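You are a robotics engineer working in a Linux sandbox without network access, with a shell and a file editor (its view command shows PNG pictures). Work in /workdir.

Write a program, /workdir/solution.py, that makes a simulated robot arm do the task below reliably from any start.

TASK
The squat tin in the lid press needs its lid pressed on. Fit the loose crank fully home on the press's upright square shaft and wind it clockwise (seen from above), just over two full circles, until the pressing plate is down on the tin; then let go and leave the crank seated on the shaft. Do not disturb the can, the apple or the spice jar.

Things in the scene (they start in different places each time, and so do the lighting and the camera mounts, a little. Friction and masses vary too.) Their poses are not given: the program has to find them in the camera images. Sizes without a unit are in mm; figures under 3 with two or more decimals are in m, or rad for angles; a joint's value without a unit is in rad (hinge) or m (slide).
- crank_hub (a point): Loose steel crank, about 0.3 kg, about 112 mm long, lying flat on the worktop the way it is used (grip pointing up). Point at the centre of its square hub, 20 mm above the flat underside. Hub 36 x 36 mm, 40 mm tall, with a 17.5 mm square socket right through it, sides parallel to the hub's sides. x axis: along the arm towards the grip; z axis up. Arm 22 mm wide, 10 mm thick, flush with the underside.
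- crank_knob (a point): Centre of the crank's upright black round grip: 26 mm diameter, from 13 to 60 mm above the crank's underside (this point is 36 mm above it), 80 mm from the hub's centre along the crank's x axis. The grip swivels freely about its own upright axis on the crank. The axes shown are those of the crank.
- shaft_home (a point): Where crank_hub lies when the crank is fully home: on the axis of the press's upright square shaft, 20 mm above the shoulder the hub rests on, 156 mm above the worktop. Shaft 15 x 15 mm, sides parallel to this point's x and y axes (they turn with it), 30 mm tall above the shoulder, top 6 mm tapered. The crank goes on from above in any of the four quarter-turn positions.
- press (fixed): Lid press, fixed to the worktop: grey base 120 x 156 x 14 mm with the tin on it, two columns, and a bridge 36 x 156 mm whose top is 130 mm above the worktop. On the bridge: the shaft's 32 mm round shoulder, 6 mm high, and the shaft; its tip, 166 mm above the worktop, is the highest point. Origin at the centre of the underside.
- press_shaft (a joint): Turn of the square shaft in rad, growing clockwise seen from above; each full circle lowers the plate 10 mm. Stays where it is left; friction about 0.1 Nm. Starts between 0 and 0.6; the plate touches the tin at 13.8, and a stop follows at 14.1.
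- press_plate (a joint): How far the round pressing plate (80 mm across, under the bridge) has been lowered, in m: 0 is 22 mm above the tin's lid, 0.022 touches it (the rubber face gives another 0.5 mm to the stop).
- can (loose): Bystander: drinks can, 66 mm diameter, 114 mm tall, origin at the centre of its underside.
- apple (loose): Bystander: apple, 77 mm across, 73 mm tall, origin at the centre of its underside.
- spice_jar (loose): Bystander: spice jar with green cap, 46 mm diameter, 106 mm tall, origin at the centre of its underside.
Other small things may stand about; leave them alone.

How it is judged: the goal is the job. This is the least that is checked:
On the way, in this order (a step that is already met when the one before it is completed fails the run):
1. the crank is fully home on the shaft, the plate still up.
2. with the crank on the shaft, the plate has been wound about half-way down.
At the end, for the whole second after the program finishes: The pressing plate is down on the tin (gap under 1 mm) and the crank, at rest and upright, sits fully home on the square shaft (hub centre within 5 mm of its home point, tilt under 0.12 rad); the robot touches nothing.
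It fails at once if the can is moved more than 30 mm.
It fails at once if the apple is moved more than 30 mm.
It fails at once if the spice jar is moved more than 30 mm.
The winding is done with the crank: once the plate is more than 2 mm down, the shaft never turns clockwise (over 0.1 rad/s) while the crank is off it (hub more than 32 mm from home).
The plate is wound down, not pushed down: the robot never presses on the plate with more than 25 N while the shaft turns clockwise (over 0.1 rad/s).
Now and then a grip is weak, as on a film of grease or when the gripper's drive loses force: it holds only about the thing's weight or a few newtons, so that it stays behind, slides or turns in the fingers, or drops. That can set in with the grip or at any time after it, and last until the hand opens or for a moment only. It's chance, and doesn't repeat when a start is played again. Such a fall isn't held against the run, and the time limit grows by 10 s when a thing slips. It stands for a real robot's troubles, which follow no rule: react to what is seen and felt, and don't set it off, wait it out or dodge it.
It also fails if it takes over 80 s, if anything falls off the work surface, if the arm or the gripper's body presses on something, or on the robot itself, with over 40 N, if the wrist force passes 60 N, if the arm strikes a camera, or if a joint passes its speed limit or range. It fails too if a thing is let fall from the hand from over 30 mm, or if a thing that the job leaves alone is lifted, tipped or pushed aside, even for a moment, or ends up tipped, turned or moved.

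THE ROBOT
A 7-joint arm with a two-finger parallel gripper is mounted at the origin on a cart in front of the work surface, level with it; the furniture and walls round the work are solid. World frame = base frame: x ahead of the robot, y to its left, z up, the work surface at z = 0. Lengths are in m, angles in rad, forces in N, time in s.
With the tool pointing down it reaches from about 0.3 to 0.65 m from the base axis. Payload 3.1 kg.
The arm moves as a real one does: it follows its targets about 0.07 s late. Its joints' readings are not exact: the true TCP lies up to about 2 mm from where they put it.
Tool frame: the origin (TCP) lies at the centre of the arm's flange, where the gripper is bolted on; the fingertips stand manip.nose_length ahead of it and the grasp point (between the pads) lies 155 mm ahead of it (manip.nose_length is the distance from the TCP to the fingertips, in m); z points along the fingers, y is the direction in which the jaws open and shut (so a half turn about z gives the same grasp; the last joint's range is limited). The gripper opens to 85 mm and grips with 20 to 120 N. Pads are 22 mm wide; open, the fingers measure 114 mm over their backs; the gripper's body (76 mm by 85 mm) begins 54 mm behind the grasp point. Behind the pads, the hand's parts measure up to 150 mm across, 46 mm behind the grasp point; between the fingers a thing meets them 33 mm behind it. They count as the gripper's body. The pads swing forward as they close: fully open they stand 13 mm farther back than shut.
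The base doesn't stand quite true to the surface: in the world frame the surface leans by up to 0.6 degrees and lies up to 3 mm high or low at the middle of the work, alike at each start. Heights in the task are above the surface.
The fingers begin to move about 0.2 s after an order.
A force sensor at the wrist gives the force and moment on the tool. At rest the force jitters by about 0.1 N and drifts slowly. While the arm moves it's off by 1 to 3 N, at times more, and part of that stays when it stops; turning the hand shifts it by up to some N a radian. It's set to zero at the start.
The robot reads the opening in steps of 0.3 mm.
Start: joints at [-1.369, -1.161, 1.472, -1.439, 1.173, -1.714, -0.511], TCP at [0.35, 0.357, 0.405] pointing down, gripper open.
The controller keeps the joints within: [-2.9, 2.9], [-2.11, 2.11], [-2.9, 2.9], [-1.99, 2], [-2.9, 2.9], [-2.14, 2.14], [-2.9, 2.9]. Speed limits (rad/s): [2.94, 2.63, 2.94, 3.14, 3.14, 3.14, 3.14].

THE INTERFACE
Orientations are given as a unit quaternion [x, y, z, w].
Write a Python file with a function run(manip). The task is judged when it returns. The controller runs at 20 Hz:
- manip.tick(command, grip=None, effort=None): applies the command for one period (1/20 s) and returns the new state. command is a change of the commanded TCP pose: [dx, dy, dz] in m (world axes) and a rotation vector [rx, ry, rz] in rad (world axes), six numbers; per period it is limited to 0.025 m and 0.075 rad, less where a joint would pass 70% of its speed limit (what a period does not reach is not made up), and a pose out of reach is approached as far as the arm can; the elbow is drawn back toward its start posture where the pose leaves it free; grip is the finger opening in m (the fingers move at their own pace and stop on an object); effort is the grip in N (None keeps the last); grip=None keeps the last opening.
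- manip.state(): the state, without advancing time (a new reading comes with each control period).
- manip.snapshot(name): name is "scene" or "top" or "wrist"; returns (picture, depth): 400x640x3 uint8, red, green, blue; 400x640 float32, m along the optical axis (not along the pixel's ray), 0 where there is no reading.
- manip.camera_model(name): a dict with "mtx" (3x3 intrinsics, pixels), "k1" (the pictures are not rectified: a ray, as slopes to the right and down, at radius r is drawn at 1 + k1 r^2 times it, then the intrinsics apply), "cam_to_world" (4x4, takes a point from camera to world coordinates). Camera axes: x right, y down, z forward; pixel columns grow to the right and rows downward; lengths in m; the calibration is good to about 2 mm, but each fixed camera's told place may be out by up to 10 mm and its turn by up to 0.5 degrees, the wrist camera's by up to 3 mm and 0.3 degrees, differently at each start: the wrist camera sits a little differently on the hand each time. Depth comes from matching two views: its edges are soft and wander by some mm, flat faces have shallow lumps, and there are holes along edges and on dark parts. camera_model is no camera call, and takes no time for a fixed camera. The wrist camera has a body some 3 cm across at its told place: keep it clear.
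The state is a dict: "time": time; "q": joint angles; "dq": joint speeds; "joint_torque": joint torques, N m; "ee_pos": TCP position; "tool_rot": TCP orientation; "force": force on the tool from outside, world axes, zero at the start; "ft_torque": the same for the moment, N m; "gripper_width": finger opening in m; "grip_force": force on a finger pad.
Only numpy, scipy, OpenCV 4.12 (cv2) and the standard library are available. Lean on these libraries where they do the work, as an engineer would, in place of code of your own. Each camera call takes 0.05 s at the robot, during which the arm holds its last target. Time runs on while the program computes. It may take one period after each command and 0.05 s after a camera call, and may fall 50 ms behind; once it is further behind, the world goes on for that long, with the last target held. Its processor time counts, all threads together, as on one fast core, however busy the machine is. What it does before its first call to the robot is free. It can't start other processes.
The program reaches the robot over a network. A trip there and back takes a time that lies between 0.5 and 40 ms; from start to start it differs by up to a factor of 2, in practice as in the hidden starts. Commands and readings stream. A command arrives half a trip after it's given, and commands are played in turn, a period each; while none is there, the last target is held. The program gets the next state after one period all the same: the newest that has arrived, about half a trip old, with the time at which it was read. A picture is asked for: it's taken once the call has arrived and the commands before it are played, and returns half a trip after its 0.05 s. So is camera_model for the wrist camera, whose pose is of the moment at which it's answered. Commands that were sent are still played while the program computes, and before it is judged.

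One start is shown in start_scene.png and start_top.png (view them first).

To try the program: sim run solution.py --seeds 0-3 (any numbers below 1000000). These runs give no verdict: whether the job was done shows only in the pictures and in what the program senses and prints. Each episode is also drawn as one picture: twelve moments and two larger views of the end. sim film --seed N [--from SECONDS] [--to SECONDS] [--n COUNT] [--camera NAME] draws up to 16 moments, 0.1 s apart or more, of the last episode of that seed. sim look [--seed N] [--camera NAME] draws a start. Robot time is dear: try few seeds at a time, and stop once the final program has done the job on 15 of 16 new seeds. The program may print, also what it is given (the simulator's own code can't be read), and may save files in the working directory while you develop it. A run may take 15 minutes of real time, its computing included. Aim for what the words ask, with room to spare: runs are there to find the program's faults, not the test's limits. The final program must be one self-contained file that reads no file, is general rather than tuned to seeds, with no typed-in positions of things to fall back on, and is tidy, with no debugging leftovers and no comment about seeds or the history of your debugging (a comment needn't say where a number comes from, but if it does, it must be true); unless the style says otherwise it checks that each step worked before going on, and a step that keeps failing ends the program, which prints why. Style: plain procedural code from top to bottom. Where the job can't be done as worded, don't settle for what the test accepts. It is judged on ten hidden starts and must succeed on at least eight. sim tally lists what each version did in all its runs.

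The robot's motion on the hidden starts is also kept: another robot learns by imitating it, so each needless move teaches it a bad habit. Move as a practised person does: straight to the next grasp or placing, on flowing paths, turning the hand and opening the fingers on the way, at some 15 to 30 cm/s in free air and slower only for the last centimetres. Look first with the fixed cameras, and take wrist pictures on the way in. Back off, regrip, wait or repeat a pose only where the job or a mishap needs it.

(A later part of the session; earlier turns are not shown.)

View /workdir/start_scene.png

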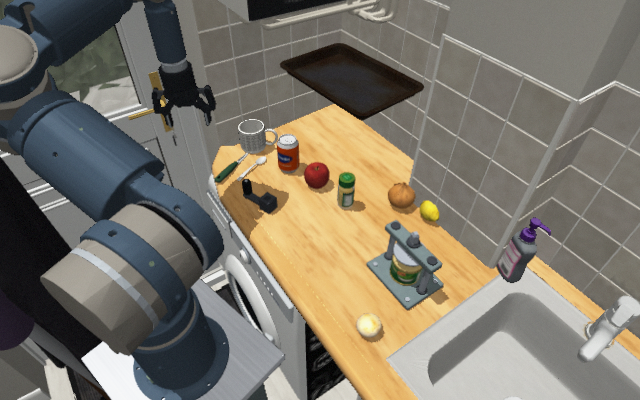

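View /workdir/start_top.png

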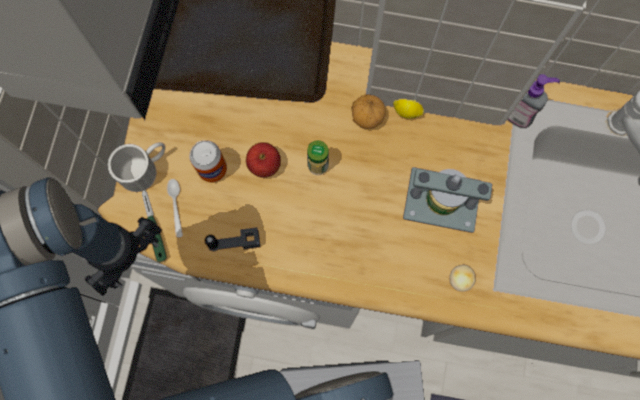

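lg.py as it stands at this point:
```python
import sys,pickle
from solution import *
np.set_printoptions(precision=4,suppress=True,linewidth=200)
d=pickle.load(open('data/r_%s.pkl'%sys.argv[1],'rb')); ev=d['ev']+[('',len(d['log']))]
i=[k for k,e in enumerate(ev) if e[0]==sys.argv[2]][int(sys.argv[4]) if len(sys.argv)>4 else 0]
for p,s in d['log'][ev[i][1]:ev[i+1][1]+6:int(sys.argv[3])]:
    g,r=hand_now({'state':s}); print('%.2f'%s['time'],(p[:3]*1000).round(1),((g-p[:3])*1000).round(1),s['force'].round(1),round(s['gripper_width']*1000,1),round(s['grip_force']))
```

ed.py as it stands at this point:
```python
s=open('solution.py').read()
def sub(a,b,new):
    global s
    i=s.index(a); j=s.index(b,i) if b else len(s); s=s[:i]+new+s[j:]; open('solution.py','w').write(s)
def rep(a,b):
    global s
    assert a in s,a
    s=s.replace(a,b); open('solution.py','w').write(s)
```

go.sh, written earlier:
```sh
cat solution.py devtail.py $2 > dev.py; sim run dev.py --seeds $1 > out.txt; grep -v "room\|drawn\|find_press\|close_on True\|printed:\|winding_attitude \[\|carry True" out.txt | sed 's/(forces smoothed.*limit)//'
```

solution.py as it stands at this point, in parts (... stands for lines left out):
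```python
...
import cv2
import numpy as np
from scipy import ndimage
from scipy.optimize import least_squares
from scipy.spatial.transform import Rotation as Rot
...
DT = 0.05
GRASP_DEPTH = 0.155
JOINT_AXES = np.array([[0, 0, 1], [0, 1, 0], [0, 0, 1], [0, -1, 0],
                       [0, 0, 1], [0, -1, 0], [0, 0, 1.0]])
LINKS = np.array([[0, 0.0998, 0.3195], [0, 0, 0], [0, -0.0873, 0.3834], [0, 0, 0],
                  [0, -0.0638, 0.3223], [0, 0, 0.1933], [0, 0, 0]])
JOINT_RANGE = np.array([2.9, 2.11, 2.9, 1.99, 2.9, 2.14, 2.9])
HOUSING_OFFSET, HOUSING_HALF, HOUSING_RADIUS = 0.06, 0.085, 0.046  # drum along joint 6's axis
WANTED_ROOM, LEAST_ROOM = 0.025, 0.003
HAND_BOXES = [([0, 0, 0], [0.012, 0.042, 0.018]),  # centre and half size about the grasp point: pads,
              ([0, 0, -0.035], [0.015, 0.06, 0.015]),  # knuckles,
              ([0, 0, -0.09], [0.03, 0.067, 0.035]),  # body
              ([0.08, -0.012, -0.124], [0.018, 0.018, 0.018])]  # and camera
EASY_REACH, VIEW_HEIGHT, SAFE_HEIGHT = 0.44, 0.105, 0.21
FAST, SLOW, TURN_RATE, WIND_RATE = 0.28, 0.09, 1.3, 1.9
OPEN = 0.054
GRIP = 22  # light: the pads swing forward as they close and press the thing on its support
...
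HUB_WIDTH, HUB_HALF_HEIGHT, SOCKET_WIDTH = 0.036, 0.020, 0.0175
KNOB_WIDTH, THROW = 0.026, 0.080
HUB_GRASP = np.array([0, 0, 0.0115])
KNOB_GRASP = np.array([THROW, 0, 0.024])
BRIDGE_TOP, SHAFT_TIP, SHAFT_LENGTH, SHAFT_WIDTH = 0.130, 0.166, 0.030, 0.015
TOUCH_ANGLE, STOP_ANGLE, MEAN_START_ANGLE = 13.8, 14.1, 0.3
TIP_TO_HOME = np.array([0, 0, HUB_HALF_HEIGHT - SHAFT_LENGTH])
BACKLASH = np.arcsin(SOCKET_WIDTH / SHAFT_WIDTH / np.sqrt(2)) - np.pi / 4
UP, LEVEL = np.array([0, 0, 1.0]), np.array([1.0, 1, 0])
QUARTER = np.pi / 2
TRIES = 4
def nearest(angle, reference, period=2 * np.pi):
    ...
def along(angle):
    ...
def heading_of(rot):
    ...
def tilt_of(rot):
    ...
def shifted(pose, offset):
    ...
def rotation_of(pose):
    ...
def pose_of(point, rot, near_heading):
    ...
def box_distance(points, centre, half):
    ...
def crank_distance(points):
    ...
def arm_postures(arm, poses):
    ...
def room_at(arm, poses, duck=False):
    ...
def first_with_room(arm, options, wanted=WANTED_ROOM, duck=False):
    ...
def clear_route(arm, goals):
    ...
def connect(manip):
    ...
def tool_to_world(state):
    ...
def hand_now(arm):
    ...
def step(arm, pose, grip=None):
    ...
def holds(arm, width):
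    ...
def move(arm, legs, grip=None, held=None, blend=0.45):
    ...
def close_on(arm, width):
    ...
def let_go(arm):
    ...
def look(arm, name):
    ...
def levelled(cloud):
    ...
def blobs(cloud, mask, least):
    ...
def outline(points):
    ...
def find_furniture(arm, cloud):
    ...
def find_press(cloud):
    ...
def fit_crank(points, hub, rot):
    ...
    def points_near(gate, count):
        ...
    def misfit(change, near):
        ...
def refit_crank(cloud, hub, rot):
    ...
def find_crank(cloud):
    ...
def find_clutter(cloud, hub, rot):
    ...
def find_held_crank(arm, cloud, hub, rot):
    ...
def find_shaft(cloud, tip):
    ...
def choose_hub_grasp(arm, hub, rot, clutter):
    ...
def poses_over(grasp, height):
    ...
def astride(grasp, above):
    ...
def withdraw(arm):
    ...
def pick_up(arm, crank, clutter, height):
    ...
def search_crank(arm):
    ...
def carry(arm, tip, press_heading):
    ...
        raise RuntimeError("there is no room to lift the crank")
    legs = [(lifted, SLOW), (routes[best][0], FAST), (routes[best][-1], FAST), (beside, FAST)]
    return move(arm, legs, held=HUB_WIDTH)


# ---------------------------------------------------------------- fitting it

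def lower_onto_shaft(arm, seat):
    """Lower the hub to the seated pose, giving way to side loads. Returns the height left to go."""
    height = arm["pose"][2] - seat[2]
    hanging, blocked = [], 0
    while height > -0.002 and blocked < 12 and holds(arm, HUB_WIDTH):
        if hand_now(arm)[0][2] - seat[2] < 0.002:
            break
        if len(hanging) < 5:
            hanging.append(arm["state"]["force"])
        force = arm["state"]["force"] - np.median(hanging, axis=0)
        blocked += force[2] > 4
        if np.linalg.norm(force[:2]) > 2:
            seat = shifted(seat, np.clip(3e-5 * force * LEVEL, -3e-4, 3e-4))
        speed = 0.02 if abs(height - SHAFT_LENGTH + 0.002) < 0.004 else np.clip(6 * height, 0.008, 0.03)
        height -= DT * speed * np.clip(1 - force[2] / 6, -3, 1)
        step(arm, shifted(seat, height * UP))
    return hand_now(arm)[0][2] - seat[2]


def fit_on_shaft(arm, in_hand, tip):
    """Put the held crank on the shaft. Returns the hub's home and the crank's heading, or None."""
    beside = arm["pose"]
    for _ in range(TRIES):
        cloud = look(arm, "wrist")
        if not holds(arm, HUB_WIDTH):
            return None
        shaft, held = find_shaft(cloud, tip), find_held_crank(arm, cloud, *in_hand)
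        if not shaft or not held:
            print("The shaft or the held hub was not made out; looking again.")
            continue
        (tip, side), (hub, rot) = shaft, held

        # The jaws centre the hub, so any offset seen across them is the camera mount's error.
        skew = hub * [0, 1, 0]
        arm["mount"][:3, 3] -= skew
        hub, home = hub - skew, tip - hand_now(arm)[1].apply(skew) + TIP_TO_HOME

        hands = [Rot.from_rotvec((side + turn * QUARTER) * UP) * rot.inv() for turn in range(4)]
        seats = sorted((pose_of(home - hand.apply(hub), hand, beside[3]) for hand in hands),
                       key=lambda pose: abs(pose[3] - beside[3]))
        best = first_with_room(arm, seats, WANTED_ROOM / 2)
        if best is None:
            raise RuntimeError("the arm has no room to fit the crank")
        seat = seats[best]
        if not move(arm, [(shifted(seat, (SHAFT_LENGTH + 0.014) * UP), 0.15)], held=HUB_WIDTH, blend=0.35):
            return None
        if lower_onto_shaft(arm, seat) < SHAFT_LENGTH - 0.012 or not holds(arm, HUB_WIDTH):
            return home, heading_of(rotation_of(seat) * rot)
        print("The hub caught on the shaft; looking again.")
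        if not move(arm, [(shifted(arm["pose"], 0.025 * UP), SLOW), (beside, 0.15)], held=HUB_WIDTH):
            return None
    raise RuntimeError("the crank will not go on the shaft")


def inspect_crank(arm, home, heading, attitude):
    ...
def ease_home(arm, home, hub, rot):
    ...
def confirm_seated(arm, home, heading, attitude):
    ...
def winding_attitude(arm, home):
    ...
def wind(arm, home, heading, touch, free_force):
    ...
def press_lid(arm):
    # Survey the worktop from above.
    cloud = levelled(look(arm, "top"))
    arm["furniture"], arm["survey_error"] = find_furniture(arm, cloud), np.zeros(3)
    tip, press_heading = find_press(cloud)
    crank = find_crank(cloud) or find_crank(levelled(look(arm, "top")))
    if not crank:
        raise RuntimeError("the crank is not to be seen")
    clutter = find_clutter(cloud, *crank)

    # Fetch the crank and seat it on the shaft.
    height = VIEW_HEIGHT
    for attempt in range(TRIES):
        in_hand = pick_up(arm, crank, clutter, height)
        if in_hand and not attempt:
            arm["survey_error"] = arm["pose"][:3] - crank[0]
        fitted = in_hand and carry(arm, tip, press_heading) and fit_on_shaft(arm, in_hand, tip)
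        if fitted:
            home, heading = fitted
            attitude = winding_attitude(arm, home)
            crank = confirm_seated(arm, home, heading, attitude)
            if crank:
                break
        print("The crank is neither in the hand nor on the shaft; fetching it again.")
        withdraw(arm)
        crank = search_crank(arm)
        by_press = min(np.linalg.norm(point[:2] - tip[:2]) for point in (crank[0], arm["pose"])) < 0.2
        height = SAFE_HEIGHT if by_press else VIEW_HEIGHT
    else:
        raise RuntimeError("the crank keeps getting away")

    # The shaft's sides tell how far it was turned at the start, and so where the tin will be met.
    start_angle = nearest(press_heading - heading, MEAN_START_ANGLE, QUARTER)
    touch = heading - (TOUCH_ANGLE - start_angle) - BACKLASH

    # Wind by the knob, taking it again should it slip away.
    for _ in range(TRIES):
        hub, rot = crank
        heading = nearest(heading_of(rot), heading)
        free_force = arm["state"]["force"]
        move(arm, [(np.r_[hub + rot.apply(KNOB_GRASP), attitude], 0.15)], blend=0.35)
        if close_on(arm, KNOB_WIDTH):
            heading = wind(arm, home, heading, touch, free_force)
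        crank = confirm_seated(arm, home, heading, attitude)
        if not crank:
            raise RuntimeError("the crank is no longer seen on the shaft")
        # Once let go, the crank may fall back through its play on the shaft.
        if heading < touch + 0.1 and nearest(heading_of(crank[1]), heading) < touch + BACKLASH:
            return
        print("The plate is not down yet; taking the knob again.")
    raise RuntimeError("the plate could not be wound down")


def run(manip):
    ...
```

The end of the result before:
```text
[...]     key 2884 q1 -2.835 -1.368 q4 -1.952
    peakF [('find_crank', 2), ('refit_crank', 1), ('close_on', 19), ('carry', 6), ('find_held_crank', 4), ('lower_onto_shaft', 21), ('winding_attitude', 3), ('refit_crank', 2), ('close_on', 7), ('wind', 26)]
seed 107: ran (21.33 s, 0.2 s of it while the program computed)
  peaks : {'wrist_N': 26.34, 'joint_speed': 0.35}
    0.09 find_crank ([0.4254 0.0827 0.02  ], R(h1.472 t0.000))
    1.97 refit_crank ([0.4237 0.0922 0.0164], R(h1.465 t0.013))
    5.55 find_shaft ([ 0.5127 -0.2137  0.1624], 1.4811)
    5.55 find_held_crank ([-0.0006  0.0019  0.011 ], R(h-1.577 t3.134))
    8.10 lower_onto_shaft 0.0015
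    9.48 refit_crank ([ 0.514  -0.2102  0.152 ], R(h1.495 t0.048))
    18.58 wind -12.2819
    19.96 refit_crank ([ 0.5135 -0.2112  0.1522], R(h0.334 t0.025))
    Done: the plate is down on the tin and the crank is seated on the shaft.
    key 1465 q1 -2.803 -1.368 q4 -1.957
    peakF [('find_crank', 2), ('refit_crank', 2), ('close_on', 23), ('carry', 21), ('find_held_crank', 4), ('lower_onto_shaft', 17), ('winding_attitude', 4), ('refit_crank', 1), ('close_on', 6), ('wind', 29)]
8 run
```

```bash
cd /workdir; python3 - <<'E'
import pickle
from solution import *
np.set_printoptions(precision=1,suppress=True,linewidth=200)
for k in '8742 1828 5494 7293 0010 4974 2884 1465 0811 9249 1231 0614 7562 4438'.split():
    d=pickle.load(open('data/r_%s.pkl'%k,'rb')); ev=d['ev']; i=[j for j,e in enumerate(ev) if e[0]=='lower_onto_shaft'][0]
    L=d['log'][ev[i][1]:ev[i+1][1]]; p0=L[0][0]; G=np.array([hand_now({'state':s})[0]-p0[:3] for p,s in L])*1e3; F=np.array([s['force'] for p,s in L]); F-=F[:5].mean(0)
    j=np.argmax(G[:,2]<-12); m=np.linalg.norm(F,axis=1).argmax()
    gf=np.array([s['grip_force'] for p,s in d['log'][ev[i-3][1]:ev[i][1]]])
    print(k,'tip',G[j],'end',G[-1],'peak',G[m],F[m],'mean',F.mean(0))
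E
python3 lg.py 7293 lower_onto_shaft 1 | head -24
```

```text
8742 tip [ -0.9  -1.9 -12.6] end [ -0.   -0.1 -40.9] peak [ -0.1  -0.9 -18. ] [-0.8 -1.1  9.3] mean [-0.2  0.1  0.1]
1828 tip [ -1.2  -2.1 -12.7] end [ -0.    0.1 -41. ] peak [-0.2  0.7 -2.5] [ 0.5 -0.9 -0.1] mean [-0.2 -0.2 -0.1]
5494 tip [ -0.7  -2.3 -12.5] end [ -0.   -0.  -40.9] peak [  0.   -0.  -40.1] [ 0.1  0.4 -0.7] mean [ 0.1  0.2 -0.1]
7293 tip [ -0.3  -0.2 -12.6] end [  0.    1.8 -40.5] peak [ -0.6  -1.4 -19.1] [ 1.1  7.5 37.9] mean [0.1 1.4 0.8]
0010 tip [ -0.4  -1.6 -12.1] end [  0.   -0.1 -40.7] peak [ -0.1  -1.4 -17.6] [ 0.  -0.9  5.8] mean [-0.   0.   0.1]
4974 tip [ -0.2  -1.3 -12.9] end [ -0.    0.  -41.1] peak [ -0.3  -1.7 -17.6] [0.  0.6 1.8] mean [0.  0.2 0.2]
2884 tip [ -0.7  -1.  -12.7] end [ -0.2   0.1 -41. ] peak [ -0.6  -1.9 -18.8] [ 1.   1.2 23.8] mean [-0.   0.2  1.8]
1465 tip [ -0.7  -1.2 -12.3] end [ -0.1   0.  -41. ] peak [ -0.5  -1.6 -19.3] [-1.   1.2 19.8] mean [0.1 0.3 0.3]
0811 tip [ -0.1  -1.1 -13. ] end [  0.   -0.  -40.6] peak [ 1.4 -1.1  0.3] [ 0.7 -0.1  0.4] mean [ 0.  -0.  -0.2]
9249 tip [ -0.1  -2.3 -13.7] end [ -0.    0.  -41.1] peak [ -0.3  -1.9 -18. ] [ 0.1 -1.  17.4] mean [-0.2 -0.   0.4]
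1231 tip [ -0.4  -2.2 -13. ] end [  0.  -0. -41.] peak [ -0.3  -1.6 -18.2] [ 0.1 -0.6 12.1] mean [0.1 0.1 0.5]
0614 tip [ -0.5  -0.8 -12.7] end [  0.1   0.4 -40.7] peak [ -1.1  -2.3 -18.4] [ 1.2  3.1 11.9] mean [0.3 0.4 0.5]
7562 tip [  0.2  -0.1 -12. ] end [ -0.3  -0.4 -41.1] peak [0.7 4.6 1.4] [ 0.7  0.2 -0.6] mean [-0.1  0.1 -0.1]
4438 tip [ -0.5  -1.  -12.6] end [ -0.    0.3 -40.7] peak [ -0.9  -2.3 -19.3] [ 0.4  2.5 32.2] mean [0.1 0.3 1. ]
6.23 [ 494.8 -242.7  205.8] [1.3 2.2 1.4] [ 0.4 -0.5 -3.9] 35.7 23
6.28 [ 494.8 -242.7  204.4] [1.3 1.9 2.8] [-0.7 -0.5 -3.7] 35.7 23
6.33 [ 494.8 -242.7  202.9] [1.6 2.2 4.1] [-0.3 -0.6 -3.7] 35.7 23
6.38 [ 494.8 -242.7  201.4] [1.8 2.7 5. ] [ 0.8  0.  -3.5] 35.7 23
6.43 [ 494.8 -242.7  200. ] [1.1 3.1 5. ] [-0.4  0.7 -3.4] 35.7 23
6.48 [ 494.8 -242.7  198.6] [0.8 2.5 4.4] [ 0.5 -0.  -3.9] 35.7 23
6.53 [ 494.8 -242.7  197.1] [0.5 1.9 4. ] [ 0.1 -0.4 -3.5] 35.7 23
6.58 [ 494.8 -242.7  195.6] [0.2 1.4 3.6] [-0.1 -0.3 -3.9] 35.7 23
6.63 [ 494.8 -242.7  194.1] [0.  0.9 3.4] [-0.2 -0.5 -3.7] 35.7 23
6.68 [ 494.8 -242.7  193.1] [-0.1  0.5  2.8] [-0.1 -0.5 -3.7] 35.7 23
6.73 [ 494.8 -242.7  192.1] [-0.2  0.1  2.3] [ 0.2 -0.6 -3.6] 35.7 23
6.78 [ 494.8 -242.7  191.1] [-0.3 -0.2  2.1] [-0.4 -0.5 -3.6] 35.7 23
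6.83 [ 494.8 -242.7  190.2] [-0.4 -0.4  2. ] [-0.2 -0.5 -3.6] 35.7 23
6.88 [ 494.8 -242.7  189.2] [-0.4 -0.6  2.1] [-0.1 -0.  -3.7] 35.7 23
6.93 [ 494.8 -242.7  188.2] [-0.4 -0.9  2.2] [ 0.2 -0.  -3.9] 35.7 23
6.98 [ 494.8 -242.7  187.2] [-0.4 -1.1  2.4] [-0.2 -0.2 -3.7] 35.7 23
7.03 [ 494.8 -242.7  185.7] [-0.5 -1.2  2.9] [-0.  -0.2 -3.3] 35.7 23
7.08 [ 494.8 -242.7  184.3] [-0.5 -1.3  3.3] [0.3 3.8 4.8] 35.7 24
7.13 [ 494.8 -242.6  185. ] [-0.6 -1.5  1.7] [ 1.   7.3 34.3] 35.7 28
7.18 [ 494.8 -242.4  189.5] [-0.7 -1.6 -3.9] [ 0.5  7.4 -5.5] 35.7 23
7.23 [ 494.8 -242.1  188.5] [-0.8 -1.7 -3.4] [ 1.6  9.8 -8.7] 35.7 23
7.28 [ 494.9 -241.8  187.5] [-0.8 -2.  -2.4] [ 1.3 11.5 -7.4] 35.7 24
7.33 [ 494.9 -241.5  186.5] [-0.9 -2.2 -1.4] [ 1.1 11.6 -7.3] 35.7 24
7.38 [ 494.9 -241.2  185. ] [-0.9 -2.5  0.1] [ 0.6  9.5 -8.1] 35.7 24
```

```bash
cd /workdir; python3 - <<'E'
from ed import *
sub("def lower_onto_shaft","def fit_on_shaft",'''def lower_onto_shaft(arm, seat):
    """Lower the hub to the seated pose. Returns the height left to go.

    In free air the arm's sideways tracking error is trimmed out; in contact the hand gives way.
    """
    height, trim = arm["pose"][2] - seat[2], np.zeros(3)
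    forces, blocked = [], 0
    while height > -0.002 and blocked < 12 and holds(arm, HUB_WIDTH):
        error = hand_now(arm)[0] - seat[:3]
        if error[2] < 0.002:
            break
        forces.append(arm["state"]["force"])
        force = forces[-1] - np.median(forces[:5], axis=0)
        blocked += force[2] > 4
        if np.linalg.norm(force[:2]) > 2:
            seat = shifted(seat, np.clip(3e-5 * force * LEVEL, -3e-4, 3e-4))
        elif len(forces) > 7:
            trim -= 0.15 * error * LEVEL
        speed = np.clip(6 * height, 0.008, 0.03)
        if abs(height - SHAFT_LENGTH + 0.002) < 0.004:
            speed = np.interp(np.linalg.norm(error[:2]), [0.0007, 0.002], [0.025, 0.01])
        height -= DT * speed * np.clip(1 - force[2] / 6, -2, 1)
        step(arm, shifted(seat, trim + height * UP))
    return hand_now(arm)[0][2] - seat[2]


''')
sub("        # Once let go, the","def run",'''        # Once let go, the crank may fall back through its play on the shaft, and droop.
        wound = heading < touch + 0.1 and nearest(heading_of(crank[1]), heading) < touch + BACKLASH
        if wound and tilt_of(crank[1]) < 0.1:
            return
        print("The crank droops;" if wound else "The plate is not down yet;", "taking the knob again.")
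    raise RuntimeError("the crank will not rest upright" if wound else "the plate will not go down")


''')
E
sh go.sh 103,106,107,100 | grep "seed\|peakF\|Done\|Stop\|The \|lower_on"
```

```bash
cd /workdir; cat solution.py; awk 'length>105' solution.py | wc -l
```

```text
seed 103: ran (22.15 s, 0.19 s of it while the program computed)
    9.01 lower_onto_shaft 0.0017
    Done: the plate is down on the tin and the crank is seated on the shaft.
    peakF [('find_crank', 2), ('refit_crank', 2), ('close_on', 11), ('carry', 7), ('find_held_crank', 4), ('lower_onto_shaft', 33), ('winding_attitude', 4), ('refit_crank', 1), ('close_on', 4), ('wind', 22)]
seed 106: ran (32.44 s, 0.2 s of it while the program computed)
    8.04 lower_onto_shaft 0.0240
    The hub caught on the shaft; looking again.
    12.43 lower_onto_shaft 0.0019
    The crank droops; taking the knob again.
    The plate is not down yet; taking the knob again.
    Stopped: the crank is no longer seen on the shaft.
    peakF [('find_crank', 2), ('refit_crank', 1), ('close_on', 19), ('carry', 6), ('find_held_crank', 4), ('lower_onto_shaft', 18), ('find_held_crank', 4), ('lower_onto_shaft', 33), ('winding_attitude', 3), ('refit_crank', 2), ('close_on', 6), ('wind', 25), ('refit_crank', 2), ('close_on', 3), ('wind', 10), ('refit_crank', 3), ('close_on', 3), ('wind', 10)]
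seed 107: ran (21.17 s, 0.18 s of it while the program computed)
    7.89 lower_onto_shaft 0.0015
    Done: the plate is down on the tin and the crank is seated on the shaft.
    peakF [('find_crank', 2), ('refit_crank', 2), ('close_on', 23), ('carry', 22), ('find_held_crank', 4), ('lower_onto_shaft', 4), ('winding_attitude', 3), ('refit_crank', 1), ('close_on', 6), ('wind', 29)]
seed 100: ran (21.67 s, 0.18 s of it while the program computed)
    7.69 lower_onto_shaft 0.0013
    Done: the plate is down on the tin and the crank is seated on the shaft.
    peakF [('find_crank', 2), ('refit_crank', 2), ('close_on', 9), ('carry', 6), ('find_held_crank', 4), ('lower_onto_shaft', 4), ('winding_attitude', 10), ('refit_crank', 2), ('close_on', 1), ('wind', 30)]
```

```text
"""Fit the loose crank on the lid press's square shaft and wind the plate down on the tin.

A hand pose is six numbers: the grasp point x, y, z, the heading of the tool's x axis (the
side of the wrist camera), and the hand's lean as a rotation vector about world x and y.
"""
import cv2
import numpy as np
from scipy import ndimage
from scipy.optimize import least_squares
from scipy.spatial.transform import Rotation as Rot

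# The robot.
DT = 0.05
GRASP_DEPTH = 0.155
JOINT_AXES = np.array([[0, 0, 1], [0, 1, 0], [0, 0, 1], [0, -1, 0],
                       [0, 0, 1], [0, -1, 0], [0, 0, 1.0]])
LINKS = np.array([[0, 0.0998, 0.3195], [0, 0, 0], [0, -0.0873, 0.3834], [0, 0, 0],
                  [0, -0.0638, 0.3223], [0, 0, 0.1933], [0, 0, 0]])
JOINT_RANGE = np.array([2.9, 2.11, 2.9, 1.99, 2.9, 2.14, 2.9])
HOUSING_OFFSET, HOUSING_HALF, HOUSING_RADIUS = 0.06, 0.085, 0.046  # drum along joint 6's axis
WANTED_ROOM, LEAST_ROOM = 0.025, 0.003
HAND_BOXES = [([0, 0, 0], [0.012, 0.042, 0.018]),  # centre and half size about the grasp point: pads,
              ([0, 0, -0.035], [0.015, 0.06, 0.015]),  # knuckles,
              ([0, 0, -0.09], [0.03, 0.067, 0.035]),  # body
              ([0.08, -0.012, -0.124], [0.018, 0.018, 0.018])]  # and camera
EASY_REACH, VIEW_HEIGHT, SAFE_HEIGHT = 0.44, 0.105, 0.21
FAST, SLOW, TURN_RATE, WIND_RATE = 0.28, 0.09, 1.3, 1.9
OPEN = 0.054
GRIP = 22  # light: the pads swing forward as they close and press the thing on its support

# The crank (in the frame of the hub's centre) and the press.
HUB_WIDTH, HUB_HALF_HEIGHT, SOCKET_WIDTH = 0.036, 0.020, 0.0175
KNOB_WIDTH, THROW = 0.026, 0.080
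HUB_GRASP = np.array([0, 0, 0.0115])
KNOB_GRASP = np.array([THROW, 0, 0.024])
BRIDGE_TOP, SHAFT_TIP, SHAFT_LENGTH, SHAFT_WIDTH = 0.130, 0.166, 0.030, 0.015
TOUCH_ANGLE, STOP_ANGLE, MEAN_START_ANGLE = 13.8, 14.1, 0.3
TIP_TO_HOME = np.array([0, 0, HUB_HALF_HEIGHT - SHAFT_LENGTH])
BACKLASH = np.arcsin(SOCKET_WIDTH / SHAFT_WIDTH / np.sqrt(2)) - np.pi / 4

UP, LEVEL = np.array([0, 0, 1.0]), np.array([1.0, 1, 0])
QUARTER = np.pi / 2
TRIES = 4


# ---------------------------------------------------------------- geometry

def nearest(angle, reference, period=2 * np.pi):
    """The angle, give or take whole periods, that lies closest to the reference."""
    return angle + period * np.round((reference - angle) / period)


def along(angle):
    return np.array([np.cos(angle), np.sin(angle), 0])


def heading_of(rot):
    x, y, _ = rot.apply([1, 0, 0])
    return np.arctan2(y, x)


def tilt_of(rot):
    return np.arccos(np.clip(rot.apply(UP)[2], -1, 1))


def shifted(pose, offset):
    return pose + np.r_[offset, 0, 0, 0]


def rotation_of(pose):
    """Tool rotation of a hand pose, or of an array of them."""
    lean = Rot.from_rotvec(pose[..., 4:] @ np.eye(2, 3))
    return lean * Rot.from_rotvec(pose[..., 3:4] * UP) * Rot.from_rotvec([np.pi, 0, 0])


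def pose_of(point, rot, near_heading):
    lean = Rot.align_vectors([-rot.apply(UP)], [UP])[0]
    return np.r_[point, nearest(heading_of(lean.inv() * rot), near_heading), lean.as_rotvec()[:2]]


def box_distance(points, centre, half):
    excess = np.abs(points - centre) - half
    return np.linalg.norm(np.maximum(excess, 0), axis=-1) + np.minimum(excess.max(-1), 0)


def crank_distance(points):
    """Signed distance to the crank's surface, for points in its own frame."""
    hub = np.maximum(box_distance(points, 0, [HUB_WIDTH / 2, HUB_WIDTH / 2, HUB_HALF_HEIGHT]),
                     -box_distance(points[..., :2], 0, SOCKET_WIDTH / 2))
    lever = box_distance(points, [0.055, 0, -0.015], [0.037, 0.011, 0.005])
    about_knob = np.stack([np.hypot(points[..., 0] - THROW, points[..., 1]), points[..., 2]], -1)
    knob = box_distance(about_knob, [0, 0.0165], [KNOB_WIDTH / 2, 0.0235])
    return np.minimum(np.minimum(hub, lever), knob)


# ---------------------------------------------------------------- room for the arm

def arm_postures(arm, poses):
    """Joint angles, wrist centres and joint 6 axes at the poses, elbow near its start posture."""
    goal = rotation_of(poses)
    goal_tcp = poses[:, :3] - goal.apply(GRASP_DEPTH * UP)
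    goal = goal * Rot.from_rotvec(np.pi * UP)
    start = arm["start_pose"]
    swing = np.arctan2(goal_tcp[:, 1], goal_tcp[:, 0]) - np.arctan2(start[1], start[0])
    q = np.tile(arm["start_q"], (len(poses), 1))
    q[:, 0] += swing
    q[:, 6] += swing - (poses[:, 3] - start[3])
    for _ in range(7):
        frame, point, axes, origins = np.eye(3), np.zeros_like(goal_tcp), [], []
        for angle, axis, link in zip(q.T, JOINT_AXES, LINKS):
            frame = frame @ Rot.from_rotvec(np.outer(angle, axis)).as_matrix()
            axes.append(frame @ axis)
            origins.append(point)
            point = point + frame @ link
        jacobian = np.dstack([np.cross(axes, point - origins), axes]).transpose(1, 2, 0)
        error = np.c_[goal_tcp - point, (goal * Rot.from_matrix(frame).inv()).as_rotvec()]
        pull = 0.4 * (arm["start_q"] - q)[..., None]
        gram = jacobian @ jacobian.mT + 1e-5 * np.eye(6)
        change = pull + jacobian.mT @ np.linalg.solve(gram, error[..., None] - jacobian @ pull)
        q += np.clip(change[..., 0], -0.5, 0.5)
    return q, origins[5], axes[5]


def room_at(arm, poses, duck=False):
    """Room to spare at each pose: wrist housing to furniture, and joints to their limits.

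    The housing has to stay beside the furniture, unless it may duck under it.
    """
    q, wrist, axis = arm_postures(arm, poses)
    centre = wrist - HOUSING_OFFSET * axis
    ux, uy = (axis[:, :2] / np.linalg.norm(axis[:, :2], axis=1, keepdims=True)).T
    x, y, underside = (arm["furniture"] + arm["survey_error"] * LEVEL).T[..., None]
    dx, dy = x - centre[:, 0], y - centre[:, 1]
    length = np.abs(dx * ux + dy * uy) - HOUSING_HALF
    width = np.abs(dx * uy - dy * ux) - HOUSING_RADIUS
    gap = np.where((length > 0) & (width > 0), np.hypot(length, width), np.maximum(length, width))
    if duck:
        gap = np.maximum(gap, underside - centre[:, 2] - HOUSING_RADIUS)

    spare = 0.5 * (JOINT_RANGE - np.abs(q))
    # No camera sees behind the resting elbow, so joint 1 must not swing back past its start.
    spare[:, 0] = np.minimum(spare[:, 0], WANTED_ROOM + 0.003 + arm["start_q"][0] - q[:, 0])
    # Slightly past the elbow's limit is poor but usable: the controller swings the elbow aside.
    spare[:, 3] = np.maximum(spare[:, 3], 0.01 + 0.1 * spare[:, 3])
    return np.minimum(gap.min(0, initial=1), spare.min(1))


def first_with_room(arm, options, wanted=WANTED_ROOM, duck=False):
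    """Index of the first set of poses with the wanted room, else of the roomiest, else None."""
    options = np.array(options)
    room = room_at(arm, options.reshape(-1, 6), duck).reshape(len(options), -1).min(1)
    best = int(np.argmax(np.minimum(room, wanted)))
    return best if room[best] >= LEAST_ROOM else None


def clear_route(arm, goals):
    """Legs to the first goal with a clear way there, holding back in x as the furniture demands."""
    start, shares, routes = arm["pose"], np.linspace(0, 1, 13)[1:], []
    for goal in goals:
        for bend in (1, 1.5, 2.2, 3.2):
            route = start + np.outer(shares, goal - start)
            late = shares ** bend if goal[0] > start[0] else 1 - (1 - shares) ** bend
            route[:, [0, 5]] = (start + np.outer(late, goal - start))[:, [0, 5]]
            routes.append(route)
    best = first_with_room(arm, routes)
    if best is None:
        raise RuntimeError("the arm has no clear route past the furniture")
    return [(pose, FAST) for pose in routes[best]]


# ---------------------------------------------------------------- moving

def connect(manip):
    """Everything that is kept about the robot while the program runs."""
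    state = manip.state()
    rot = Rot.from_quat(state["tool_rot"])
    pose = pose_of(state["ee_pos"] + rot.apply(GRASP_DEPTH * UP), rot, 0)
    cameras = {name: manip.camera_model(name) for name in ("top", "scene", "wrist")}
    mount = np.linalg.inv(tool_to_world(state)) @ cameras["wrist"]["cam_to_world"]
    return {"manip": manip, "state": state, "pose": pose, "start_pose": pose,
            "start_q": state["q"], "cameras": cameras, "mount": mount}


def tool_to_world(state):
    matrix = np.eye(4)
    matrix[:3] = np.c_[Rot.from_quat(state["tool_rot"]).as_matrix(), state["ee_pos"]]
    return matrix


def hand_now(arm):
    """Measured grasp point and tool rotation."""
    rot = Rot.from_quat(arm["state"]["tool_rot"])
    return arm["state"]["ee_pos"] + rot.apply(GRASP_DEPTH * UP), rot


def step(arm, pose, grip=None):
    """Command a hand pose for one control period."""
    old, new = rotation_of(arm["pose"]), rotation_of(pose)
    travel = (pose - arm["pose"])[:3] - GRASP_DEPTH * (new.apply(UP) - old.apply(UP))
    arm["state"] = arm["manip"].tick(np.r_[travel, (new * old.inv()).as_rotvec()], grip, GRIP)
    arm["pose"] = pose


def holds(arm, width):
    return abs(arm["state"]["gripper_width"] - width) < 0.005


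def move(arm, legs, grip=None, held=None, blend=0.45):
    """Flow through (pose, speed) legs. Stops and returns False if the held width is lost."""
    poses = np.array([arm["pose"]] + [pose for pose, _ in legs])
    change = np.diff(poses, axis=0)
    spans = np.max([np.linalg.norm(change[:, :3], axis=1) / [speed for _, speed in legs],
                    np.linalg.norm(change[:, 3:] * [1, 2, 2], axis=1) / TURN_RATE], axis=0)
    times = np.r_[0, np.cumsum(spans + 1e-6)]
    window = np.hanning(round(blend / DT) + 2)[1:-1]
    ticks = DT * np.arange(2 - len(window), np.ceil(times[-1] / DT) + len(window))
    path = np.transpose([np.convolve(np.interp(ticks, times, column), window / window.sum(), "valid")
                         for column in poses.T])
    for pose in path:
        rate = pose - arm["pose"]
        step(arm, pose, grip)
        if held and not holds(arm, held):
            for share in (0.75, 0.5, 0.25, 0):
                step(arm, arm["pose"] + share * rate)
            return False
    return True


def close_on(arm, width):
    """Close the fingers. True once they grip something of this width."""
    for _ in range(20):
        step(arm, arm["pose"], 0)
        if holds(arm, width) and arm["state"]["grip_force"] > 0.6 * GRIP:
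            return True
    return False


def let_go(arm):
    for _ in range(20):
        step(arm, arm["pose"], OPEN)
        if arm["state"]["gripper_width"] > HUB_WIDTH + 0.003:
            return
    raise RuntimeError("the fingers do not open")


# ---------------------------------------------------------------- seeing

def look(arm, name):
    """World point of each pixel of a depth picture, NaN where there is no reading."""
    if name == "wrist":
        for _ in range(2):
            step(arm, arm["pose"])
    _, depth = arm["manip"].snapshot(name)
    arm["state"] = arm["manip"].state()
    model = arm["cameras"][name]
    place = tool_to_world(arm["state"]) @ arm["mount"] if name == "wrist" else model["cam_to_world"]
    if "rays" not in model:
        pixels = np.indices(depth.shape, np.float32)[::-1].reshape(2, -1).T.copy()
        slopes = cv2.undistortPoints(pixels, model["mtx"], np.array([model["k1"], 0, 0, 0]))
        model["rays"] = np.dstack([slopes.reshape(*depth.shape, 2), np.ones_like(depth)])
    return cv2.transform(model["rays"] * np.where(depth > 0, depth, np.nan)[..., None], place[:3])


def levelled(cloud):
    """The cloud with z measured from the worktop as this camera sees it."""
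    points = cloud[::6, ::6].reshape(-1, 3)
    points = points[(np.abs(points[:, 2]) < 0.025) & (np.abs(np.hypot(*points[:, :2].T) - 0.52) < 0.22)]
    design = np.c_[points[:, :2], np.ones(len(points))]
    plane = np.array([0, 0, np.median(points[:, 2])])
    for band in (0.01, 0.005, 0.003):
        near = np.abs(design @ plane - points[:, 2]) < band
        plane = np.linalg.lstsq(design[near], points[near, 2], rcond=None)[0]
    return cv2.transform(cloud, np.vstack([np.eye(2, 4), [-plane[0], -plane[1], 1, -plane[2]]]))


def blobs(cloud, mask, least):
    labels, _ = ndimage.label(mask, np.ones((3, 3)))
    found = [cloud[box][labels[box] == i + 1] for i, box in enumerate(ndimage.find_objects(labels))]
    return [points for points in found if len(points) >= least]


def outline(points):
    """Centre, short side, long side and heading of the short side of the points' rectangle."""
    centre, (a, b), degrees = cv2.minAreaRect(points[:, :2].astype(np.float32))
    return np.array(centre), min(a, b), max(a, b), np.radians(degrees) + (QUARTER if a > b else 0)


def find_furniture(arm, cloud):
    """Tall and hanging things ahead of the resting arm, as columns of (x, y, underside)."""
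    x, z = cloud[..., 0], cloud[..., 2]
    points = cloud[(z > 0.25) & (z < 0.6) & (x > arm["start_pose"][0] + 0.13) & (x < 0.76)]
    cell, corner = 0.008, np.array([0, -1, 0])
    index = np.round((points - corner) / cell).astype(int)
    keys, counts = np.unique(np.ravel_multi_index(index.T, (256,) * 3, "clip"), return_counts=True)
    keys = keys[counts >= 4]
    lowest = keys[np.unique(keys // 256, return_index=True)[1]]
    return np.transpose(np.unravel_index(lowest, (256,) * 3)) * cell + corner


def find_press(cloud):
    """The shaft's tip and the press's heading: a flat bridge with a peak at its middle."""
    peaks = cloud[np.abs(cloud[..., 2] - SHAFT_TIP) < 0.016]
    for points in blobs(cloud, np.abs(cloud[..., 2] - BRIDGE_TOP) < 0.012, 500):
        centre, width, length, heading = outline(points)
        apart = np.linalg.norm(peaks[:, :2] - centre, axis=1)
        peaked = np.sum(apart < 0.02) > 5 + np.sum(apart < 0.07) / 2
        if peaked and abs(length - 0.156) < 0.02 and abs(width - 0.04) < 0.02:
            return np.r_[centre, SHAFT_TIP], heading
    raise RuntimeError("the press is not to be seen")


def fit_crank(points, hub, rot):
    """The crank's hub position and rotation, sought near a guess. None if it does not fit."""
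    points = points[np.linalg.norm(points - hub, axis=1) < 0.13]
    points = points[::len(points) // 4000 + 1]

    def points_near(gate, count):
        near = points[np.abs(crank_distance(rot.inv().apply(points - hub))) < gate]
        return near[::len(near) // count + 1]

    def misfit(change, near):
        return crank_distance((Rot.from_rotvec(change[3:]) * rot).inv().apply(near - hub - change[:3]))

    shifts = 0.005 * np.mgrid[-4:5, -4:5, -2:3].reshape(3, -1).T
    trials = (points_near(0.025, 120) - hub - shifts[:, None]) @ rot.as_matrix()
    hub = hub + shifts[np.minimum(np.abs(crank_distance(trials)), 0.008).sum(1).argmin()]
    for gate in (0.015, 0.005):
        near = points_near(gate, 600)
        if len(near) < 100:
            return None
        change = least_squares(misfit, np.zeros(6), args=(near,), x_scale=[0.01] * 3 + [0.2] * 3,
                               loss="cauchy", f_scale=gate / 4, ftol=1e-3, max_nfev=20).x
        hub, rot = hub + change[:3], Rot.from_rotvec(change[3:]) * rot
< truncated lines 334-365 >
..., [0, 0, 0.011], [0.034, 0.1, 0.043]) < 0]
    fingers = (np.abs(np.abs(points[:, 1]) - 0.04) < 0.024) & (points[:, 2] < 0.02)
    return fit_crank(points[~fingers], hub, rot)


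def find_shaft(cloud, tip):
    """The shaft's tip and the heading of one of its sides, or None."""
    near = np.hypot(cloud[..., 0] - tip[0], cloud[..., 1] - tip[1]) < 0.035
    for points in blobs(cloud, near & (np.abs(cloud[..., 2] - tip[2] + 0.006) < 0.014), 300):
        top = np.percentile(points[:, 2], 85)
        centre, width, length, heading = outline(points[points[:, 2] > top - 0.012])
        if abs(width - SHAFT_WIDTH) < 0.003 and abs(length - SHAFT_WIDTH) < 0.003:
            return np.r_[centre, top], heading
    return None


# ---------------------------------------------------------------- picking the crank up

def choose_hub_grasp(arm, hub, rot, clutter):
    """The best quarter turn. Jaws along the lever keep the crank from pivoting under its weight."""
    clutter = clutter[np.linalg.norm(clutter - hub, axis=1) < 0.22]
    options = []
    for turn in range(-4, 4):
        pose = np.r_[hub + HUB_GRASP, heading_of(rot) + turn * QUARTER, 0, 0]
        points = (clutter - pose[:3]) @ rotation_of(pose).as_matrix()
        gap = min(box_distance(points, *box).min(initial=0.006) for box in HAND_BOXES)
        if gap > -0.005 and abs(pose[3]) < np.pi:
            options.append((abs(pose[3] - arm["pose"][3]) + 2.5 * (turn % 2 == 0) - 1000 * gap, pose))
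    poses = [pose for _, pose in sorted(options, key=lambda option: option[0])]
    best = first_with_room(arm, poses, LEAST_ROOM, duck=True) if poses else None
    if best is None:
        raise RuntimeError("the crank lies where the hand cannot take it")
    return poses[best]


def poses_over(grasp, height):
    """Poses over the grasp, the wrist leaning ever farther back from whatever hangs above it."""
    return [np.r_[grasp[:2], height, grasp[3], 0, -lean] for lean in np.arange(0, 0.35, 0.03)]


def astride(grasp, above):
    """The pose just over the grasp at which the hand is low enough to lean or to straighten."""
    return shifted(np.r_[grasp[:4], above[4:]], 0.015 * UP)


def withdraw(arm):
    """Open the hand and, if it is low, raise it to where the wrist camera has a view."""
    let_go(arm)
    if arm["pose"][2] < VIEW_HEIGHT - 0.015:
        poses = poses_over(arm["pose"], VIEW_HEIGHT)
        best = first_with_room(arm, poses)
        if best is None:
            raise RuntimeError("there is no room to raise the arm")
        move(arm, [(astride(arm["pose"], poses[best]), SLOW), (poses[best], FAST)])


def pick_up(arm, crank, clutter, height):
    """Come in over the crank at the height and grip its hub. Returns its pose in the hand, or None."""
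    grasp = choose_hub_grasp(arm, *crank, clutter)
    move(arm, clear_route(arm, poses_over(grasp, height)), OPEN)
    crank = refit_crank(look(arm, "wrist"), *crank)
    if not crank or tilt_of(crank[1]) > 0.2:
        return None
    hub, rot = crank
    grasp = np.r_[hub + HUB_GRASP, nearest(heading_of(rot), grasp[3], QUARTER), 0, 0]
    move(arm, [(astride(grasp, arm["pose"]), 0.2), (grasp, SLOW)], blend=0.35)
    if not close_on(arm, HUB_WIDTH):
        return None
    return HUB_GRASP, rotation_of(grasp).inv() * rot


def search_crank(arm):
    """Find a lost crank, taking the arm out of the top camera's view only if need be."""
    for name in ("wrist", "scene", "top"):
        crank = find_crank(levelled(look(arm, name)))
        if crank:
            return crank
    move(arm, clear_route(arm, [arm["start_pose"]]))
    crank = find_crank(levelled(look(arm, "top")))
    if not crank:
        raise RuntimeError("the dropped crank is not to be seen lying flat on the worktop")
    return crank


def carry(arm, tip, press_heading):
    """Bring the hub beside the shaft's tip, where the wrist camera sees both."""
    lifted = shifted(arm["pose"], 0.014 * UP)
    heading = nearest(press_heading - MEAN_START_ANGLE, np.clip(lifted[3] - 0.6, -2.2, 0), QUARTER)
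    beside = np.r_[tip - 0.05 * along(heading) + HUB_GRASP + (HUB_HALF_HEIGHT + 0.02) * UP, heading, 0, 0]

    # Stay low until the wrist is out from under anything overhead, and be high before the bridge.
    open_spot = EASY_REACH * along(np.arctan2(lifted[1], lifted[0]) - 0.25) + lifted[2] * UP
    routes = []
    for share in np.linspace(0, 1, 9):
        out = shifted(lifted, share * (open_spot - lifted[:3]))
        run_up = np.clip(1 - 0.16 / np.linalg.norm(tip[:2] - out[:2]), 0, 0.5)
        high = out + run_up * (beside - out)
        high[2] = beside[2]
        if run_up > 0 or not routes:
            routes.append(np.linspace(out, high, 8))
    best = first_with_room(arm, routes)
    if best is None:
        raise RuntimeError("there is no room to lift the crank")
    legs = [(lifted, SLOW), (routes[best][0], FAST), (routes[best][-1], FAST), (beside, FAST)]
    return move(arm, legs, held=HUB_WIDTH)


# ---------------------------------------------------------------- fitting it

def lower_onto_shaft(arm, seat):
    """Lower the hub to the seated pose. Returns the height left to go.

    In free air the arm's sideways tracking error is trimmed out; in contact the hand gives way.
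    """
    height, trim = arm["pose"][2] - seat[2], np.zeros(3)
    forces, blocked = [], 0
    while height > -0.002 and blocked < 12 and holds(arm, HUB_WIDTH):
        error = hand_now(arm)[0] - seat[:3]
        if error[2] < 0.002:
            break
        forces.append(arm["state"]["force"])
        force = forces[-1] - np.median(forces[:5], axis=0)
        blocked += force[2] > 4
        if np.linalg.norm(force[:2]) > 2:
            seat = shifted(seat, np.clip(3e-5 * force * LEVEL, -3e-4, 3e-4))
        elif len(forces) > 7:
            trim -= 0.15 * error * LEVEL
        speed = np.clip(6 * height, 0.008, 0.03)
        if abs(height - SHAFT_LENGTH + 0.002) < 0.004:
            speed = np.interp(np.linalg.norm(error[:2]), [0.0007, 0.002], [0.025, 0.01])
        height -= DT * speed * np.clip(1 - force[2] / 6, -2, 1)
        step(arm, shifted(seat, trim + height * UP))
    return hand_now(arm)[0][2] - seat[2]


def fit_on_shaft(arm, in_hand, tip):
    """Put the held crank on the shaft. Returns the hub's home and the crank's heading, or None."""
    beside = arm["pose"]
    for _ in range(TRIES):
        cloud = look(arm, "wrist")
        if not holds(arm, HUB_WIDTH):
            return None
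        shaft, held = find_shaft(cloud, tip), find_held_crank(arm, cloud, *in_hand)
        if not shaft or not held:
            print("The shaft or the held hub was not made out; looking again.")
            continue
        (tip, side), (hub, rot) = shaft, held

        # The jaws centre the hub, so any offset seen across them is the camera mount's error.
        skew = hub * [0, 1, 0]
        arm["mount"][:3, 3] -= skew
        hub, home = hub - skew, tip - hand_now(arm)[1].apply(skew) + TIP_TO_HOME

        hands = [Rot.from_rotvec((side + turn * QUARTER) * UP) * rot.inv() for turn in range(4)]
        seats = sorted((pose_of(home - hand.apply(hub), hand, beside[3]) for hand in hands),
                       key=lambda pose: abs(pose[3] - beside[3]))
        best = first_with_room(arm, seats, WANTED_ROOM / 2)
        if best is None:
            raise RuntimeError("the arm has no room to fit the crank")
        seat = seats[best]
        if not move(arm, [(shifted(seat, (SHAFT_LENGTH + 0.014) * UP), 0.15)], held=HUB_WIDTH, blend=0.35):
            return None
        if lower_onto_shaft(arm, seat) < SHAFT_LENGTH - 0.012 or not holds(arm, HUB_WIDTH):
            return home, heading_of(rotation_of(seat) * rot)
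        print("The hub caught on the shaft; looking again.")
        if not move(arm, [(shifted(arm["pose"], 0.025 * UP), SLOW), (beside, 0.15)], held=HUB_WIDTH):
            return None
    raise RuntimeError("the crank will not go on the shaft")


def inspect_crank(arm, home, heading, attitude):
    """Let go and rise by the knob, with the hub in view. The crank's pose, if it is on the shaft."""
    rot = Rot.from_rotvec(heading * UP)
    ahead = along(attitude[0])
    knob = rot.apply(KNOB_GRASP)
    view = np.r_[home + knob - max(knob @ ahead, 0) * ahead, attitude]
    view[2] = max(view[2], arm["pose"][2]) + 0.05
    let_go(arm)
    move(arm, [(shifted(arm["pose"], (view[2] - arm["pose"][2]) * UP), 0.2), (view, FAST)], blend=0.35)
    crank = refit_crank(look(arm, "wrist"), home + 0.004 * UP, rot)
    if crank and np.linalg.norm((crank[0] - home)[:2]) < 0.012 and tilt_of(crank[1]) < 0.35:
        return crank
    return None


def ease_home(arm, home, hub, rot):
    """Take a crank that sticks part-way down the shaft by its hub, level it and lower it."""
    heading = nearest(heading_of(rot) + QUARTER, arm["pose"][3], np.pi)
    seat = np.r_[hub * LEVEL + home * UP + HUB_GRASP, heading, 0, 0]
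    hand = rot * Rot.from_rotvec(-heading_of(rot) * UP) * rotation_of(seat)
    grasp = pose_of(hub + rot.apply(HUB_GRASP), hand, heading)
    above = np.r_[grasp[:2], arm["pose"][2], grasp[3:]]
    if first_with_room(arm, [[above, grasp, seat]]) is None:
        raise RuntimeError("the crank sticks on the shaft and the arm has no room to free it")
    move(arm, [(above, FAST), (grasp, SLOW)])
    if close_on(arm, HUB_WIDTH):
        move(arm, [(shifted(seat, (hub[2] - home[2] + 0.002) * UP), SLOW)])
        lower_onto_shaft(arm, seat)


def confirm_seated(arm, home, heading, attitude):
    """Let go and see that the crank is fully home. Returns its pose, or None if it is off the shaft."""
    for _ in range(TRIES):
        crank = inspect_crank(arm, home, heading, attitude)
        if not crank or crank[0][2] - home[2] < 0.004:
            return crank
        print("The crank sits high on the shaft; easing it home.")
        ease_home(arm, home, *crank)
        heading = heading_of(crank[1])
    raise RuntimeError("the crank will not go fully home")


# ---------------------------------------------------------------- winding

def winding_attitude(arm, home):
    """Heading and lean that keep the wrist off the wall all round the knob's circle.

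    The hand leans about its jaws' axis, so the pads still lie along the upright knob.
    """
    bearing = np.arctan2(home[1], home[0])
    headings = sorted(bearing + np.array([-0.4, 0, 0.4]), key=lambda h: abs(h - arm["pose"][3]))
    attitudes = [np.r_[heading, lean * along(heading - QUARTER)[:2]]
                 for lean in np.arange(0, 0.41, 0.05) for heading in headings]
    circle = [home + THROW * along(angle) + KNOB_GRASP[2] * UP for angle in np.arange(12) * np.pi / 6]
    best = first_with_room(arm, [[np.r_[point, attitude] for point in circle] for attitude in attitudes])
    if best is None:
        raise RuntimeError("the arm has no room to wind the crank")
    return attitudes[best]


def wind(arm, home, heading, touch, free_force):
    """Lead the knob clockwise round the shaft, giving way to side loads, until the tin resists.

    The plate should meet the tin at the crank heading `touch`. Returns the heading reached.
    """
    centre = np.r_[home + KNOB_GRASP * UP, arm["pose"][3:]]
    droop = (arm["pose"] - centre)[:3] - THROW * along(heading)
    rate, reached = 0, heading
    while heading > touch - (STOP_ANGLE - TOUCH_ANGLE) and holds(arm, KNOB_WIDTH):
        x, y, _ = hand_now(arm)[0] - centre[:3]
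        reached = nearest(np.arctan2(y, x), heading)
        force = arm["state"]["force"] - free_force
        drag = force @ along(reached + QUARTER)
        if drag > (6.5 if reached - touch < 0.1 else 15):
            break
        side = force - drag * along(reached + QUARTER)
        centre = shifted(centre, [2e-5, 2e-5, 1e-5] * (side - np.clip(side, -2, 2)))
        rate = min(rate + 4 * DT, WIND_RATE, np.sqrt(0.35 ** 2 + 5 * max(heading - touch + 0.05, 0)))
        heading -= rate * DT
        droop *= 0.75
        step(arm, shifted(centre, THROW * along(heading) + droop))
    return reached


# ---------------------------------------------------------------- the job

def press_lid(arm):
    # Survey the worktop from above.
    cloud = levelled(look(arm, "top"))
    arm["furniture"], arm["survey_error"] = find_furniture(arm, cloud), np.zeros(3)
    tip, press_heading = find_press(cloud)
    crank = find_crank(cloud) or find_crank(levelled(look(arm, "top")))
    if not crank:
        raise RuntimeError("the crank is not to be seen")
    clutter = find_clutter(cloud, *crank)

    # Fetch the crank and seat it on the shaft.
    height = VIEW_HEIGHT
    for attempt in range(TRIES):
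        in_hand = pick_up(arm, crank, clutter, height)
        if in_hand and not attempt:
            arm["survey_error"] = arm["pose"][:3] - crank[0]
        fitted = in_hand and carry(arm, tip, press_heading) and fit_on_shaft(arm, in_hand, tip)
        if fitted:
            home, heading = fitted
            attitude = winding_attitude(arm, home)
            crank = confirm_seated(arm, home, heading, attitude)
            if crank:
                break
        print("The crank is neither in the hand nor on the shaft; fetching it again.")
        withdraw(arm)
        crank = search_crank(arm)
        by_press = min(np.linalg.norm(point[:2] - tip[:2]) for point in (crank[0], arm["pose"])) < 0.2
        height = SAFE_HEIGHT if by_press else VIEW_HEIGHT
    else:
        raise RuntimeError("the crank keeps getting away")

    # The shaft's sides tell how far it was turned at the start, and so where the tin will be met.
    start_angle = nearest(press_heading - heading, MEAN_START_ANGLE, QUARTER)
    touch = heading - (TOUCH_ANGLE - start_angle) - BACKLASH

    # Wind by the knob, taking it again should it slip away.
    for _ in range(TRIES):
        hub, rot = crank
        heading = nearest(heading_of(rot), heading)
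        free_force = arm["state"]["force"]
        move(arm, [(np.r_[hub + rot.apply(KNOB_GRASP), attitude], 0.15)], blend=0.35)
        if close_on(arm, KNOB_WIDTH):
            heading = wind(arm, home, heading, touch, free_force)
        crank = confirm_seated(arm, home, heading, attitude)
        if not crank:
            raise RuntimeError("the crank is no longer seen on the shaft")
        # Once let go, the crank may fall back through its play on the shaft, and droop.
        wound = heading < touch + 0.1 and nearest(heading_of(crank[1]), heading) < touch + BACKLASH
        if wound and tilt_of(crank[1]) < 0.1:
            return
        print("The crank droops;" if wound else "The plate is not down yet;", "taking the knob again.")
    raise RuntimeError("the crank will not rest upright" if wound else "the plate will not go down")


def run(manip):
    try:
        press_lid(connect(manip))
        print("Done: the plate is down on the tin and the crank is seated on the shaft.")
    except RuntimeError as reason:
        print(f"Stopped: {reason}.")
3
```

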